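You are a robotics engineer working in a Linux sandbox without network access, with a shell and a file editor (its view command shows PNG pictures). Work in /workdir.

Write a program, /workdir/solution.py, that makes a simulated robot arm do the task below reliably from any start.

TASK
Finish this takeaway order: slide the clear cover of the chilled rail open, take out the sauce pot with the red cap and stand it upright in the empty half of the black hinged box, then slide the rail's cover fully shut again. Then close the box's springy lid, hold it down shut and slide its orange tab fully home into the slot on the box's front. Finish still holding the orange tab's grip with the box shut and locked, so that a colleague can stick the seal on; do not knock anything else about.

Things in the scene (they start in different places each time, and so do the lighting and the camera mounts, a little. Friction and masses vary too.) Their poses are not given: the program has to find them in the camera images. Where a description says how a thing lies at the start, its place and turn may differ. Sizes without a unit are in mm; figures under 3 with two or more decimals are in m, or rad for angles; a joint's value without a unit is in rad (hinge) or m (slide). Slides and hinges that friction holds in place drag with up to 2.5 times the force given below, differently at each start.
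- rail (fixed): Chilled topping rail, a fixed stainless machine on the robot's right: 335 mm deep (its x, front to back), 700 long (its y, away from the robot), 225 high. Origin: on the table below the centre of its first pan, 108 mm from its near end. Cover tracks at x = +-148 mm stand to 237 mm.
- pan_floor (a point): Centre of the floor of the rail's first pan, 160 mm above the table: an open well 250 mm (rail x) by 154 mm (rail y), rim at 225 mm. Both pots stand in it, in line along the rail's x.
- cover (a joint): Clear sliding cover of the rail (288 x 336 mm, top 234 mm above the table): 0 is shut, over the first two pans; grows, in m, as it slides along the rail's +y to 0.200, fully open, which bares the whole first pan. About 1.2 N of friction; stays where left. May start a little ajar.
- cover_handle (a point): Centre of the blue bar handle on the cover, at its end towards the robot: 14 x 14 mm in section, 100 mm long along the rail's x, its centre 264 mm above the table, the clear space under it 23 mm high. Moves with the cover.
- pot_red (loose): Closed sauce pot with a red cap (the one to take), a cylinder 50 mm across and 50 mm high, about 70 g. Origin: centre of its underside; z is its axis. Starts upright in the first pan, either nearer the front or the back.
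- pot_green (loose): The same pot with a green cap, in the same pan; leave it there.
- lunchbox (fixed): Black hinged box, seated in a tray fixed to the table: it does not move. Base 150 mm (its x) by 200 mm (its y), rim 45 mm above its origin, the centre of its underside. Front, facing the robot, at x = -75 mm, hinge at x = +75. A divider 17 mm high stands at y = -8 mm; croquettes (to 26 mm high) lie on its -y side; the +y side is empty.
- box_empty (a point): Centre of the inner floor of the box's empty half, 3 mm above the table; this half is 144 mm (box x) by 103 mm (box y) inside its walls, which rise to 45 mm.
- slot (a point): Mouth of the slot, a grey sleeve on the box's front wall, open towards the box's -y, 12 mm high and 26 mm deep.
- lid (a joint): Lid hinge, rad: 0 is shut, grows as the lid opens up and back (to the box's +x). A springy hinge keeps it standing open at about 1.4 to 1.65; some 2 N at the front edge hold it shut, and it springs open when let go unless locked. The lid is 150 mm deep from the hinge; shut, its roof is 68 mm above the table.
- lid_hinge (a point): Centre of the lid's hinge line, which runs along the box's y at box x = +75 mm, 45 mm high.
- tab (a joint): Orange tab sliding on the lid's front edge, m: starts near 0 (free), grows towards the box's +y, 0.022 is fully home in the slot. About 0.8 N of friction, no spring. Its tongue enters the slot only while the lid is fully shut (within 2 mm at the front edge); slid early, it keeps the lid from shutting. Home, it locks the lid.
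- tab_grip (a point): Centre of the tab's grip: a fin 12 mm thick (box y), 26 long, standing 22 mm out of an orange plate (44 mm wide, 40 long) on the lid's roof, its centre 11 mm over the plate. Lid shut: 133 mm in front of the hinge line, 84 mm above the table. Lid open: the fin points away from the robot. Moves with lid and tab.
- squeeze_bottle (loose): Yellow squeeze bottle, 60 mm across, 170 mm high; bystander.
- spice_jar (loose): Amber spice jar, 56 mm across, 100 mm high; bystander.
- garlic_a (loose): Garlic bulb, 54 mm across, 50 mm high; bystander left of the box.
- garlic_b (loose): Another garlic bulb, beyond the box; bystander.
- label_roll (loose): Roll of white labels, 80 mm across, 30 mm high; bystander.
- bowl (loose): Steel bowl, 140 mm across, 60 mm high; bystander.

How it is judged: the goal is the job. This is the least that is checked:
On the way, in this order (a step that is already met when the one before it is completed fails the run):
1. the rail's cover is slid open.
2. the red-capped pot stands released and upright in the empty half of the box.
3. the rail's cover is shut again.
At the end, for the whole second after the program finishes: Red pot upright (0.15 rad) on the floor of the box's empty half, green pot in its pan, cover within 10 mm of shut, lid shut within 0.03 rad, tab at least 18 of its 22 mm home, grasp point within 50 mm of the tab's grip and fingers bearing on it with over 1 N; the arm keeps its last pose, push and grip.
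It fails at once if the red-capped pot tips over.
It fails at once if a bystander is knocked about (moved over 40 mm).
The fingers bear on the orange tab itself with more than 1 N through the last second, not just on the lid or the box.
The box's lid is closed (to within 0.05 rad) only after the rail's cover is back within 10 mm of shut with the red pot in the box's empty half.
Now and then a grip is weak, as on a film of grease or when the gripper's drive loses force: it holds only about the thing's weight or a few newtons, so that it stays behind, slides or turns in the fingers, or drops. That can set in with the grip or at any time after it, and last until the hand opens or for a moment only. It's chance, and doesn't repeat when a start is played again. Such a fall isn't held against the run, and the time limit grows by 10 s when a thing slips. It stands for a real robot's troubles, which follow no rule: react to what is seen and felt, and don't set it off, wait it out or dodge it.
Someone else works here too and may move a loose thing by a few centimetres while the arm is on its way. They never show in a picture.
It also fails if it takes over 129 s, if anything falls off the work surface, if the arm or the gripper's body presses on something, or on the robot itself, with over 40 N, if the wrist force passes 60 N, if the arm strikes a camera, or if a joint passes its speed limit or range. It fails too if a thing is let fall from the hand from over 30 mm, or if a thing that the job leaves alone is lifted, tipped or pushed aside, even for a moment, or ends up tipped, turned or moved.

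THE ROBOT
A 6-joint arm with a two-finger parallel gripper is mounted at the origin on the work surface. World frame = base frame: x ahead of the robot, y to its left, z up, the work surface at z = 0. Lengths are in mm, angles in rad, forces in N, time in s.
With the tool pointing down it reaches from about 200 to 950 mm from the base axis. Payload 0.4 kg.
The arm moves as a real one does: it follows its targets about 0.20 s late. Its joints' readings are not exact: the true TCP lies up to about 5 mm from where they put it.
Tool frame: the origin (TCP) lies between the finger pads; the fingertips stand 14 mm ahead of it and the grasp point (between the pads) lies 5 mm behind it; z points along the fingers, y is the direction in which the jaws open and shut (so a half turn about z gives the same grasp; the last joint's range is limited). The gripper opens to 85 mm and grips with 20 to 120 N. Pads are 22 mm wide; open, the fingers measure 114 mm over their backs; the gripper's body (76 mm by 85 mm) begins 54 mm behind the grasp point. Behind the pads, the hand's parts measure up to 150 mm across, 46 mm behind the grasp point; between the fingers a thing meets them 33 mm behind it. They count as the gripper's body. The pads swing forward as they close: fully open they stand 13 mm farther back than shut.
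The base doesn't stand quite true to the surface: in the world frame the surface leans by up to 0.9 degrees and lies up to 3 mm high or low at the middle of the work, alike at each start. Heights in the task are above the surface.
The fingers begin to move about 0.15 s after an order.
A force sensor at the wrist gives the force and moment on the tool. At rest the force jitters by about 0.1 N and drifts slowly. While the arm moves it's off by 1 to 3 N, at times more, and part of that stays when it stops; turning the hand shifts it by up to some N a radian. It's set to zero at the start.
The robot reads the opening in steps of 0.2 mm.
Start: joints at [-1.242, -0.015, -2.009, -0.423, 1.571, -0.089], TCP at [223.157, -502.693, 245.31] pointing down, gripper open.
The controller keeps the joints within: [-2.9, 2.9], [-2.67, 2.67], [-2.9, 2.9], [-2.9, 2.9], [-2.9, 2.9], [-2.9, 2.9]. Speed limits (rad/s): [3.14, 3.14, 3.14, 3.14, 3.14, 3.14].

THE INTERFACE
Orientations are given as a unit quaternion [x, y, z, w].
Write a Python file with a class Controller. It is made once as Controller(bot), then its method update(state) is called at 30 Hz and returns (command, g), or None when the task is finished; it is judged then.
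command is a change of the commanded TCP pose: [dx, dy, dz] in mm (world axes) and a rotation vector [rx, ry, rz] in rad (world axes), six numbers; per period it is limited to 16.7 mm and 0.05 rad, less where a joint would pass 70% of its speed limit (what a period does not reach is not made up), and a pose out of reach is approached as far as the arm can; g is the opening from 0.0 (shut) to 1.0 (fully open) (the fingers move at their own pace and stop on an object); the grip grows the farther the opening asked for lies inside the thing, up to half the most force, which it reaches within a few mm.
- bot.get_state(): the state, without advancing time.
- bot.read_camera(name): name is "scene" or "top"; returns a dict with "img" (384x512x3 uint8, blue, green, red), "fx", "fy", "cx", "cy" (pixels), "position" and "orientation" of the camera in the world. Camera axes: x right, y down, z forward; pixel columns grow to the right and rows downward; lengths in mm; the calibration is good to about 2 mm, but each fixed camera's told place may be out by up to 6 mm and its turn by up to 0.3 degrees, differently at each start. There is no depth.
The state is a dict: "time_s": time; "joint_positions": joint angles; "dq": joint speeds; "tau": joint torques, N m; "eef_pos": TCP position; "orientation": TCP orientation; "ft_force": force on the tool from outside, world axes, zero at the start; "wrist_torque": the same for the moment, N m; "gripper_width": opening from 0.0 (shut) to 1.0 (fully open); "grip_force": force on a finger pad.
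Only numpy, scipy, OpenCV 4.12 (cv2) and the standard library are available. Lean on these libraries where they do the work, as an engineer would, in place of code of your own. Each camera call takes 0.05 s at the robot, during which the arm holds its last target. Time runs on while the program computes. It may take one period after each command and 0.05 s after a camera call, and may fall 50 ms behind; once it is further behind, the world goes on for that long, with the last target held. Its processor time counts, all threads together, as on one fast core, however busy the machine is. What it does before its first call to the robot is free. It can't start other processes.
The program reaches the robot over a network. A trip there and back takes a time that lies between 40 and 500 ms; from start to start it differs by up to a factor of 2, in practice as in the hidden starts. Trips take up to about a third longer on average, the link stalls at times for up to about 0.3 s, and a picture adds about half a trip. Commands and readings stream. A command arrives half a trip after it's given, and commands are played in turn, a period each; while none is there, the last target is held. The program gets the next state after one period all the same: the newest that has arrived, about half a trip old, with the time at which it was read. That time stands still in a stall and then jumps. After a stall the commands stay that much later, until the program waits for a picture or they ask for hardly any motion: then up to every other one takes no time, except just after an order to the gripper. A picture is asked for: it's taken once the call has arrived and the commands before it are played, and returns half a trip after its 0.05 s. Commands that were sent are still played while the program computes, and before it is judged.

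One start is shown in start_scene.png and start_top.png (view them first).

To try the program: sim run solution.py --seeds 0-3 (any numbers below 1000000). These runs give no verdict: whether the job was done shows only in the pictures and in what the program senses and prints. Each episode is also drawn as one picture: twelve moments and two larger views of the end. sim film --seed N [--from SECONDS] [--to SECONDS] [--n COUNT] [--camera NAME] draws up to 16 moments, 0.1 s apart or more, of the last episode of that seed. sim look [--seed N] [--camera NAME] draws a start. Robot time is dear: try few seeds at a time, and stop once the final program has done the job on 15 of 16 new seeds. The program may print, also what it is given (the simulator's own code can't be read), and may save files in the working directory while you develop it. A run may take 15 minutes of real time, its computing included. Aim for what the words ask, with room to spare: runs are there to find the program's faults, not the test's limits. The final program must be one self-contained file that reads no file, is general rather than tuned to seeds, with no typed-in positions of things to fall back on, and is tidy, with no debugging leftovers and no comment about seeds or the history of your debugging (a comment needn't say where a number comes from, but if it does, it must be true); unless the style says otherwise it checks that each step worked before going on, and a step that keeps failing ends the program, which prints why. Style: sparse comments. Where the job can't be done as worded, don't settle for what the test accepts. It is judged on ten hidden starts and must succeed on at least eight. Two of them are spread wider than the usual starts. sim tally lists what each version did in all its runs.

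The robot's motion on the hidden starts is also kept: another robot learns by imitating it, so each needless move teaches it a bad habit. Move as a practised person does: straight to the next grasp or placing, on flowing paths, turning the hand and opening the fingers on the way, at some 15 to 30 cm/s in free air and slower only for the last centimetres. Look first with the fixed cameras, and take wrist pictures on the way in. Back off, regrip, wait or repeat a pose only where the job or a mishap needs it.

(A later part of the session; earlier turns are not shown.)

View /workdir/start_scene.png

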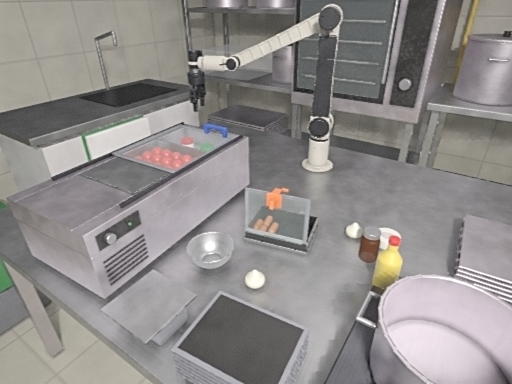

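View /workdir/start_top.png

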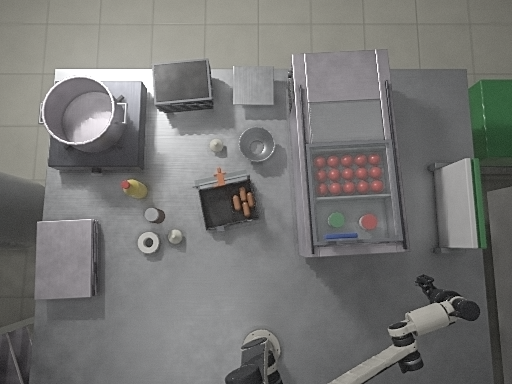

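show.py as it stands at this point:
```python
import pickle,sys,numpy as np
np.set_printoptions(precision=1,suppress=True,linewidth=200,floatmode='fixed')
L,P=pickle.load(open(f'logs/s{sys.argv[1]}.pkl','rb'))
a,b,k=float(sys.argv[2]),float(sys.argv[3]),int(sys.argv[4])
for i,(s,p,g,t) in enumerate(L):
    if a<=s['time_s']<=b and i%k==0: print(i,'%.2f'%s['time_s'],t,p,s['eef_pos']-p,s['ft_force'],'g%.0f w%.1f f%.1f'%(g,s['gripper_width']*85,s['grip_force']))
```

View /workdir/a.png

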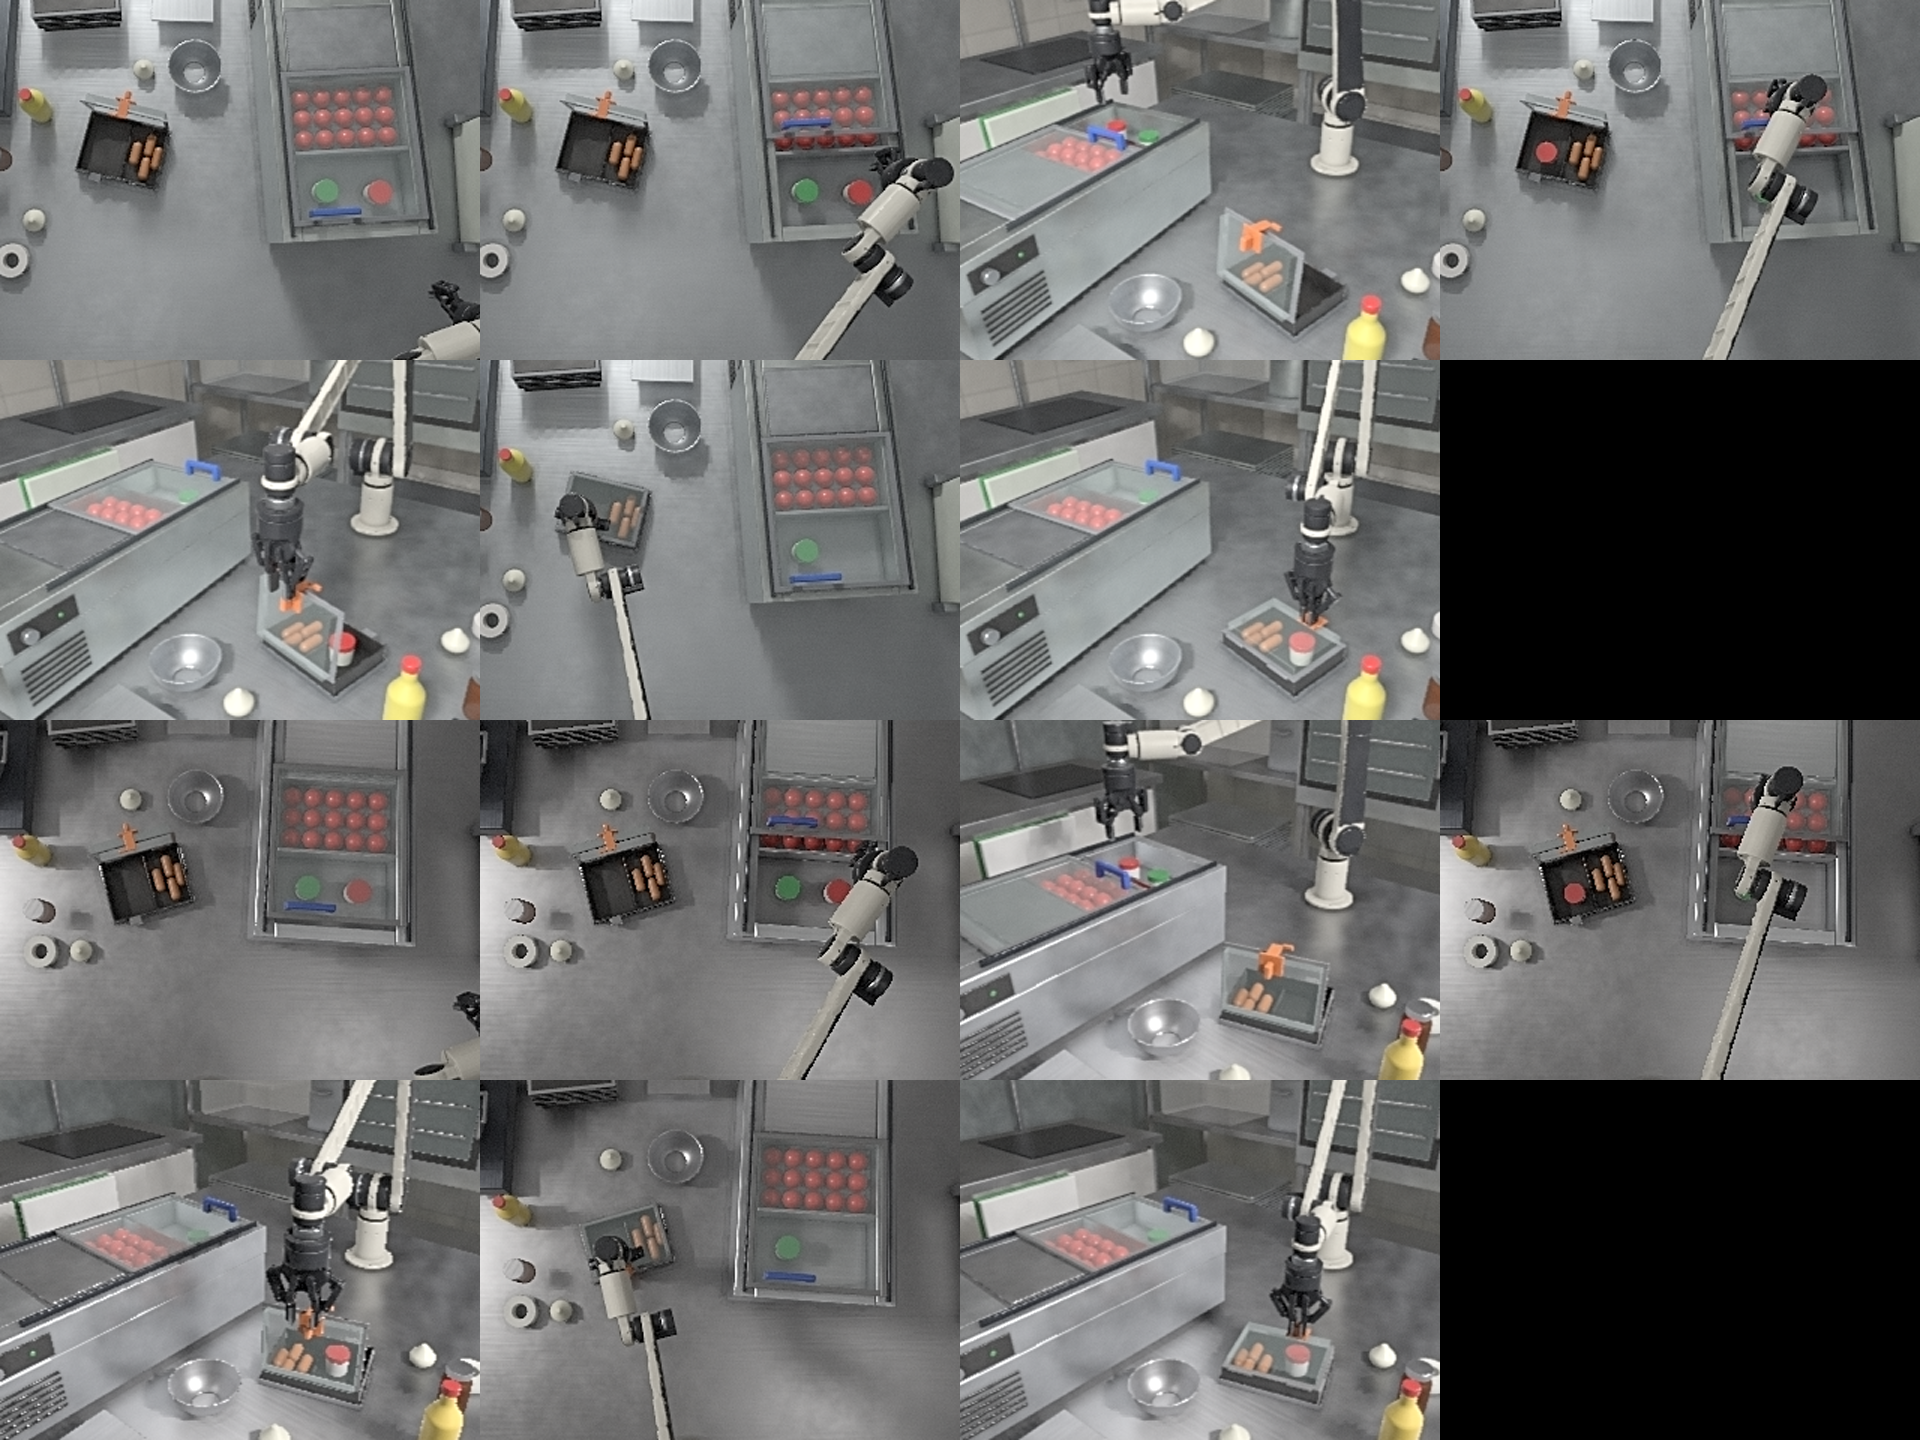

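```bash
cd /workdir; python show.py 1 8.6 10.1 2; cat > tabshow.py <<'E'
import pickle,sys,numpy as np
from scipy.spatial.transform import Rotation as R
np.set_printoptions(precision=1,suppress=True,linewidth=200,floatmode='fixed')
for sd in sys.argv[2:]:
  L,P=pickle.load(open(f'logs/s{sd}.pkl','rb'))
  M=R.from_quat(L[-1][0]['orientation']).as_matrix();a=np.arctan2(-M[1,1],-M[0,1])-np.pi/2;A=R.from_rotvec([0,0,a]).as_matrix();o=L[-1][1]*[1,1,0]
  print(sd,a)
  for s,p,g,t in L[-int(sys.argv[1])::5]: print('%.2f'%s['time_s'],t[-25:],(p-o)@A,(s['eef_pos']-o)@A,s['ft_force']@A,'w%.1f f%.1f'%(s['gripper_width']*85,s['grip_force']))
E
python tabshow.py 130 0 1 3
```

```text
220 8.61 down [ 471.6 -401.4  222.3] [ 0.1  0.0 40.6] [-0.4  0.9 -0.5] g74 w74.1 f0.0
222 8.68 down [ 471.6 -401.4  215.9] [ 0.1 -0.0 41.5] [-0.7 -0.3 -0.7] g74 w74.1 f0.0
224 8.74 down [ 471.6 -401.4  209.4] [ 0.0 -0.0 42.1] [-0.2 -0.6 -0.5] g74 w74.1 f0.0
226 8.81 down [ 471.6 -401.4  203.0] [ 0.0 -0.1 42.4] [ 0.2 -0.5  0.1] g74 w74.1 f0.0
228 8.88 down [ 471.6 -401.4  197.3] [ 0.0 -0.1 41.1] [-0.6 -0.8 -0.2] g74 w74.1 f0.0
230 8.93 down [ 471.6 -401.4  194.4] [ 0.0 -0.1 40.0] [-1.3  0.2 -0.6] g74 w74.1 f0.0
232 8.98 grip [ 471.6 -401.4  194.0] [ 0.0 -0.1 34.8] [-0.5 -0.4 -0.1] g38 w74.1 f0.0
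234 9.07 grip [ 471.6 -401.4  194.0] [ 0.0 -0.1 26.9] [-0.2 -0.1 -0.1] g38 w74.1 f0.0
236 9.12 grip [ 471.6 -401.4  194.0] [ 0.0 -0.1 22.0] [-0.7 -0.2  0.5] g38 w74.1 f0.0
238 9.20 grip [ 471.6 -401.4  194.0] [-0.0 -0.1 14.2] [0.3 0.3 0.7] g38 w74.1 f0.0
240 9.27 grip [ 471.6 -401.4  194.0] [-0.1  0.0  8.6] [-0.4  0.4 -0.6] g38 w74.1 f0.0
242 9.32 grip [ 471.6 -401.4  194.0] [-0.2  0.1  5.2] [-0.7  0.0 -0.1] g38 w74.1 f0.0
244 9.42 grip [ 471.6 -401.4  194.0] [-0.1 -0.0  2.3] [-0.5  0.1 -0.4] g38 w69.4 f0.0
246 9.47 grip [ 471.6 -401.4  194.0] [-0.1 -0.1  1.4] [-0.4 -0.3 -0.1] g38 w61.2 f0.0
248 9.53 grip [ 471.6 -401.4  194.0] [ 0.1 -0.2  1.2] [-0.4 -0.1  0.2] g38 w53.9 f0.0
250 9.59 grip [ 471.6 -401.4  194.0] [ 0.6 -0.7  1.8] [ 1.6 -1.5  2.4] g38 w48.0 f62.6
252 9.68 grip [ 471.6 -401.4  194.0] [ 0.6 -0.7  1.6] [ 0.2 -0.1  2.7] g38 w48.0 f63.2
254 9.73 grip [ 471.6 -401.4  194.0] [ 0.6 -0.7  1.6] [-0.2  0.2  3.5] g38 w48.0 f63.2
256 9.81 grip [ 471.6 -401.4  194.0] [ 0.6 -0.7  1.6] [-0.2 -0.1  3.7] g38 w48.0 f63.3
258 9.88 grip [ 471.6 -401.4  194.0] [ 0.4 -0.6  1.1] [-0.1 -0.4  2.7] g38 w48.9 f25.0
260 9.94 grip [ 471.6 -401.4  194.0] [ 0.4 -0.5  0.9] [-0.1 -0.3  2.3] g38 w49.1 f22.9
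262 9.97 carry [ 471.6 -401.4  194.4] [ 0.4 -0.4  0.3] [ 0.0 -0.2  2.2] g38 w49.1 f22.8
264 10.07 carry [ 471.6 -401.4  197.5] [ 0.3 -0.3 -3.0] [ 0.4 -0.4  2.4] g38 w49.1 f22.7
0 0.20319504805604582
29.84 feel [  0.0 -28.2  76.8] [ -0.6 -27.8  83.7] [-5.8 -1.1  2.5] w32.0 f1.5
30.01 feel [  0.0 -28.2  75.2] [ -0.4 -27.8  82.2] [-6.1 -1.2  2.5] w32.0 f1.6
30.15 feel [  0.0 -28.2  73.5] [ -0.1 -27.8  81.0] [-6.3 -1.5  3.1] w32.0 f1.6
30.34 feel [  0.0 -28.2  80.2] [  0.0 -27.3  79.7] [-11.2  -2.4  10.0] w32.0 f5.3
30.51 tab [  0.0 -23.9  80.2] [  0.1 -26.0  79.0] [-17.8  -2.5  18.1] w32.0 f9.5
30.64 tab [  0.0 -18.9  80.2] [  0.1 -25.6  78.4] [-24.1  -2.6  25.5] w32.0 f13.0
30.83 tab [  0.0 -13.9  80.2] [  0.2 -24.6  77.5] [-31.2  -2.6  35.3] w32.0 f18.0
30.98 tab [  0.0 -11.2  80.2] [  0.0 -24.6  78.6] [-17.5  -1.7  21.4] w32.0 f11.5
31.15 tab [ 0.0 -9.6 80.2] [  1.3 -23.0  80.7] [-6.6  0.4 12.0] w10.7 f55.2
31.34 tab [ 0.0 -7.9 80.2] [  1.3 -21.9  80.9] [-5.0 -3.2  8.0] w10.6 f62.2
31.49 tab [ 0.0 -6.2 80.2] [  1.2 -17.8  81.1] [-4.1 -2.5  6.3] w10.6 f61.9
31.65 tab [ 0.0 -4.6 80.2] [  1.2 -14.8  81.0] [-3.8 -2.5  6.2] w10.6 f61.9
31.82 tab [ 0.0 -2.9 80.2] [  1.1 -12.7  81.0] [-3.5 -2.5  6.4] w10.6 f62.0
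32.00 tab [ 0.0 -1.2 80.2] [  1.1 -10.8  81.0] [-4.0 -2.5  6.2] w10.6 f62.1
32.17 tab [-0.0  0.4 80.2] [ 1.1 -9.0 81.0] [-4.5 -2.5  6.9] w10.6 f62.1
32.32 tab [-0.0  2.1 80.2] [ 1.0 -7.6 81.0] [-4.3 -2.8  6.2] w10.6 f62.2
32.51 tab [-0.0  3.8 80.2] [ 1.0 -5.6 81.0] [-4.6 -2.2  6.5] w10.6 f62.2
32.62 tab [-0.0  5.4 80.2] [ 1.0 -4.4 81.0] [-4.9 -2.8  6.8] w10.6 f62.3
32.83 tab [-0.0  7.1 80.2] [ 0.9 -2.4 80.9] [-5.3 -2.6  7.1] w10.6 f62.3
32.98 tab [-0.0  7.8 80.2] [ 0.9 -0.9 80.9] [-5.3 -2.5  7.3] w10.6 f62.3
33.17 tab [-0.0  7.8 80.2] [ 0.9 -0.3 80.8] [-7.2 -6.6  9.9] w10.6 f63.0
33.33 tab [ 0.0  0.0 80.2] [ 0.9  0.0 80.6] [-9.3 -9.4 11.6] w10.6 f63.6
33.51 tab [ 0.0  0.0 80.2] [ 0.9  0.4 80.5] [-11.5 -12.1  13.8] w10.6 f64.2
33.64 tab [ 0.0  0.0 80.2] [ 0.9  0.5 80.5] [-11.9 -13.1  14.2] w10.6 f64.4
33.81 tab [ 0.0  0.0 80.2] [ 1.0 -0.2 80.4] [-16.8  -7.5  16.9] w10.6 f65.3
33.99 tab [ 0.0  0.0 80.2] [ 1.0 -0.6 80.6] [-14.5  -5.0  14.4] w10.6 f64.6
1 -0.22400814080062403
29.24 feel [  0.1 -29.2  80.5] [ -1.0 -28.0  85.9] [-1.4  2.1  2.0] w32.0 f1.1
29.40 feel [  0.1 -29.2  78.8] [ -0.9 -28.2  84.2] [-2.1  2.5  2.3] w32.0 f1.1
29.57 feel [  0.1 -29.2  77.2] [ -0.4 -28.6  82.8] [-1.5  2.5  2.6] w32.0 f1.2
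29.70 feel [  0.1 -29.2  75.5] [ -0.1 -28.8  81.6] [-1.8  2.5  2.4] w32.0 f1.3
29.90 tab [  0.1 -25.8  81.7] [  0.0 -28.3  80.7] [-10.2   0.1  12.4] w32.0 f6.3
30.07 tab [  0.1 -20.8  81.7] [  0.1 -27.4  80.2] [-15.1   0.0  18.8] w32.0 f9.4
30.24 tab [  0.1 -15.9  81.7] [  0.0 -26.8  80.1] [-15.4   0.8  18.8] w32.0 f9.6
30.41 tab [  0.1 -12.5  81.7] [  1.2 -26.3  81.8] [-1.8  6.9  9.8] w17.7 f11.0
30.57 tab [  0.1 -10.8  81.7] [  1.2 -23.1  82.4] [0.2 2.9 5.8] w10.6 f64.2
30.74 tab [ 0.0 -9.2 81.7] [  1.2 -19.9  82.3] [-2.9  0.1  7.9] w10.6 f65.1
30.91 tab [ 0.0 -7.5 81.7] [  1.1 -16.2  82.3] [-2.2  0.2  8.1] w10.6 f65.2
31.07 tab [ 0.0 -5.8 81.7] [  1.1 -13.9  82.3] [-2.4  0.2  7.9] w10.6 f65.2
31.23 tab [ 0.0 -4.2 81.7] [  1.1 -12.1  82.3] [-3.0  0.3  8.4] w10.6 f65.1
31.40 tab [ 0.0 -2.5 81.7] [  1.1 -10.4  82.3] [-3.0 -0.0  8.5] w10.6 f65.1
31.57 tab [ 0.0 -0.8 81.7] [ 1.1 -8.8 82.3] [-2.9  0.1  8.3] w10.6 f65.1
31.75 tab [-0.0  0.8 81.7] [ 1.1 -6.9 82.3] [-3.1 -0.0  8.3] w10.6 f65.1
31.89 tab [-0.0  2.5 81.7] [ 1.1 -5.5 82.3] [-3.0  0.3  8.1] w10.6 f65.1
32.07 tab [-0.0  4.2 81.7] [ 1.0 -3.7 82.3] [-2.9  0.3  8.1] w10.6 f65.2
32.24 tab [-0.0  5.8 81.7] [ 1.0 -2.0 82.3] [-3.2 -0.3  8.4] w10.6 f65.2
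32.41 tab [-0.0  6.8 81.7] [ 1.0 -0.6 82.2] [-4.6 -0.9  9.6] w10.6 f65.5
32.58 tab [-0.0  6.8 81.7] [ 1.0 -0.2 82.0] [-8.6 -4.3 13.1] w10.6 f66.0
32.73 tab [ 0.0  0.0 81.7] [ 1.1  0.1 81.8] [-12.1  -6.7  16.5] w10.6 f67.1
32.89 tab [ 0.0  0.0 81.7] [ 1.1  0.3 81.7] [-15.0  -8.5  19.0] w10.6 f68.1
33.07 tab [ 0.0  0.0 81.7] [ 1.1  0.3 81.7] [-14.7  -8.2  18.2] w10.6 f67.9
33.24 tab [ 0.0  0.0 81.7] [ 1.1 -0.3 81.9] [-9.8 -4.2 14.8] w10.6 f67.3
33.41 tab [ 0.0  0.0 81.7] [ 1.1 -0.4 82.0] [-8.8 -3.3 13.9] w10.6 f67.3
3 -0.1312178290130852
31.23 feel [ -0.1 -25.4  83.5] [ -0.2 -24.5  91.4] [0.1 1.0 1.4] w32.0 f0.8
31.48 feel [ -0.1 -25.4  81.8] [ -1.0 -24.4  88.0] [-0.7  0.5  1.4] w32.0 f0.9
31.62 feel [ -0.1 -25.4  80.2] [ -1.4 -24.4  86.2] [-1.4 -0.1  1.8] w32.0 f1.0
31.78 feel [ -0.1 -25.4  78.5] [ -1.4 -24.5  84.5] [-2.9  0.4  2.0] w32.0 f1.2
31.97 feel [ -0.1 -25.4  76.8] [ -0.7 -24.8  83.0] [-2.8  0.7  2.0] w32.0 f1.2
32.13 feel [ -0.1 -25.4  75.2] [ -0.2 -25.1  81.5] [-2.7  0.6  2.5] w32.0 f1.2
32.30 feel [ -0.1 -25.4  73.5] [ -0.1 -25.1  80.0] [-5.1  0.3  5.5] w32.0 f2.8
32.47 tab [ -0.1 -22.1  80.3] [ -0.0 -24.6  79.3] [-12.2  -1.3  14.2] w32.0 f7.2
32.62 tab [ -0.1 -17.1  80.3] [  0.0 -23.7  78.8] [-16.5  -1.7  20.1] w32.0 f10.3
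32.77 tab [ -0.0 -12.1  80.3] [  0.0 -22.7  78.4] [-19.6  -1.1  25.3] w32.0 f12.7
32.95 tab [-0.0 -8.7 80.3] [ -0.1 -23.3  79.1] [-11.4  -2.4  18.9] w28.6 f9.8
33.14 tab [-0.0 -7.0 80.3] [  0.1 -20.6  80.6] [-7.6 -1.6 12.2] w10.6 f63.1
33.30 tab [-0.0 -5.4 80.3] [  0.1 -16.8  80.7] [-6.6 -1.3 11.1] w10.6 f63.0
33.47 tab [-0.0 -3.7 80.3] [  0.1 -12.5  80.7] [-6.9 -1.7 11.0] w10.6 f63.0
33.62 tab [-0.0 -2.0 80.3] [ 0.1 -9.8 80.7] [-6.7 -1.2 10.4] w10.6 f63.1
33.79 tab [-0.0 -0.4 80.3] [ 0.0 -7.9 80.6] [-6.9 -1.2 10.4] w10.6 f63.2
33.96 tab [ 0.0  1.3 80.3] [ 0.0 -6.2 80.6] [-6.9 -1.2 10.7] w10.6 f63.2
34.12 tab [ 0.0  3.0 80.3] [ 0.0 -4.6 80.6] [-6.6 -1.3 10.9] w10.6 f63.2
34.29 tab [ 0.0  4.6 80.3] [ 0.0 -2.8 80.6] [-6.8 -1.3 10.5] w10.6 f63.2
34.47 tab [ 0.0  6.3 80.3] [ 0.0 -1.1 80.6] [-7.1 -1.0 10.8] w10.6 f63.2
34.63 tab [ 0.0  8.0 80.3] [ 0.0 -0.2 80.4] [-9.8 -5.5 14.2] w10.6 f64.2
34.81 tab [ 0.0  0.0 80.3] [-0.0  0.2 80.1] [-13.5  -9.0  18.5] w10.6 f65.0
34.93 tab [ 0.0  0.0 80.3] [-0.0  0.5 79.9] [-15.8 -12.3  21.2] w10.6 f65.8
35.10 tab [ 0.0  0.0 80.3] [ 0.0  1.0 79.7] [-20.0 -16.3  25.4] w10.6 f67.2
35.30 tab [ 0.0  0.0 80.3] [ 0.1  1.1 79.7] [-21.0 -16.9  25.5] w10.6 f67.1
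35.44 tab [ 0.0  0.0 80.3] [ 0.0  0.2 80.1] [-15.3  -9.3  19.2] w10.6 f66.1
```

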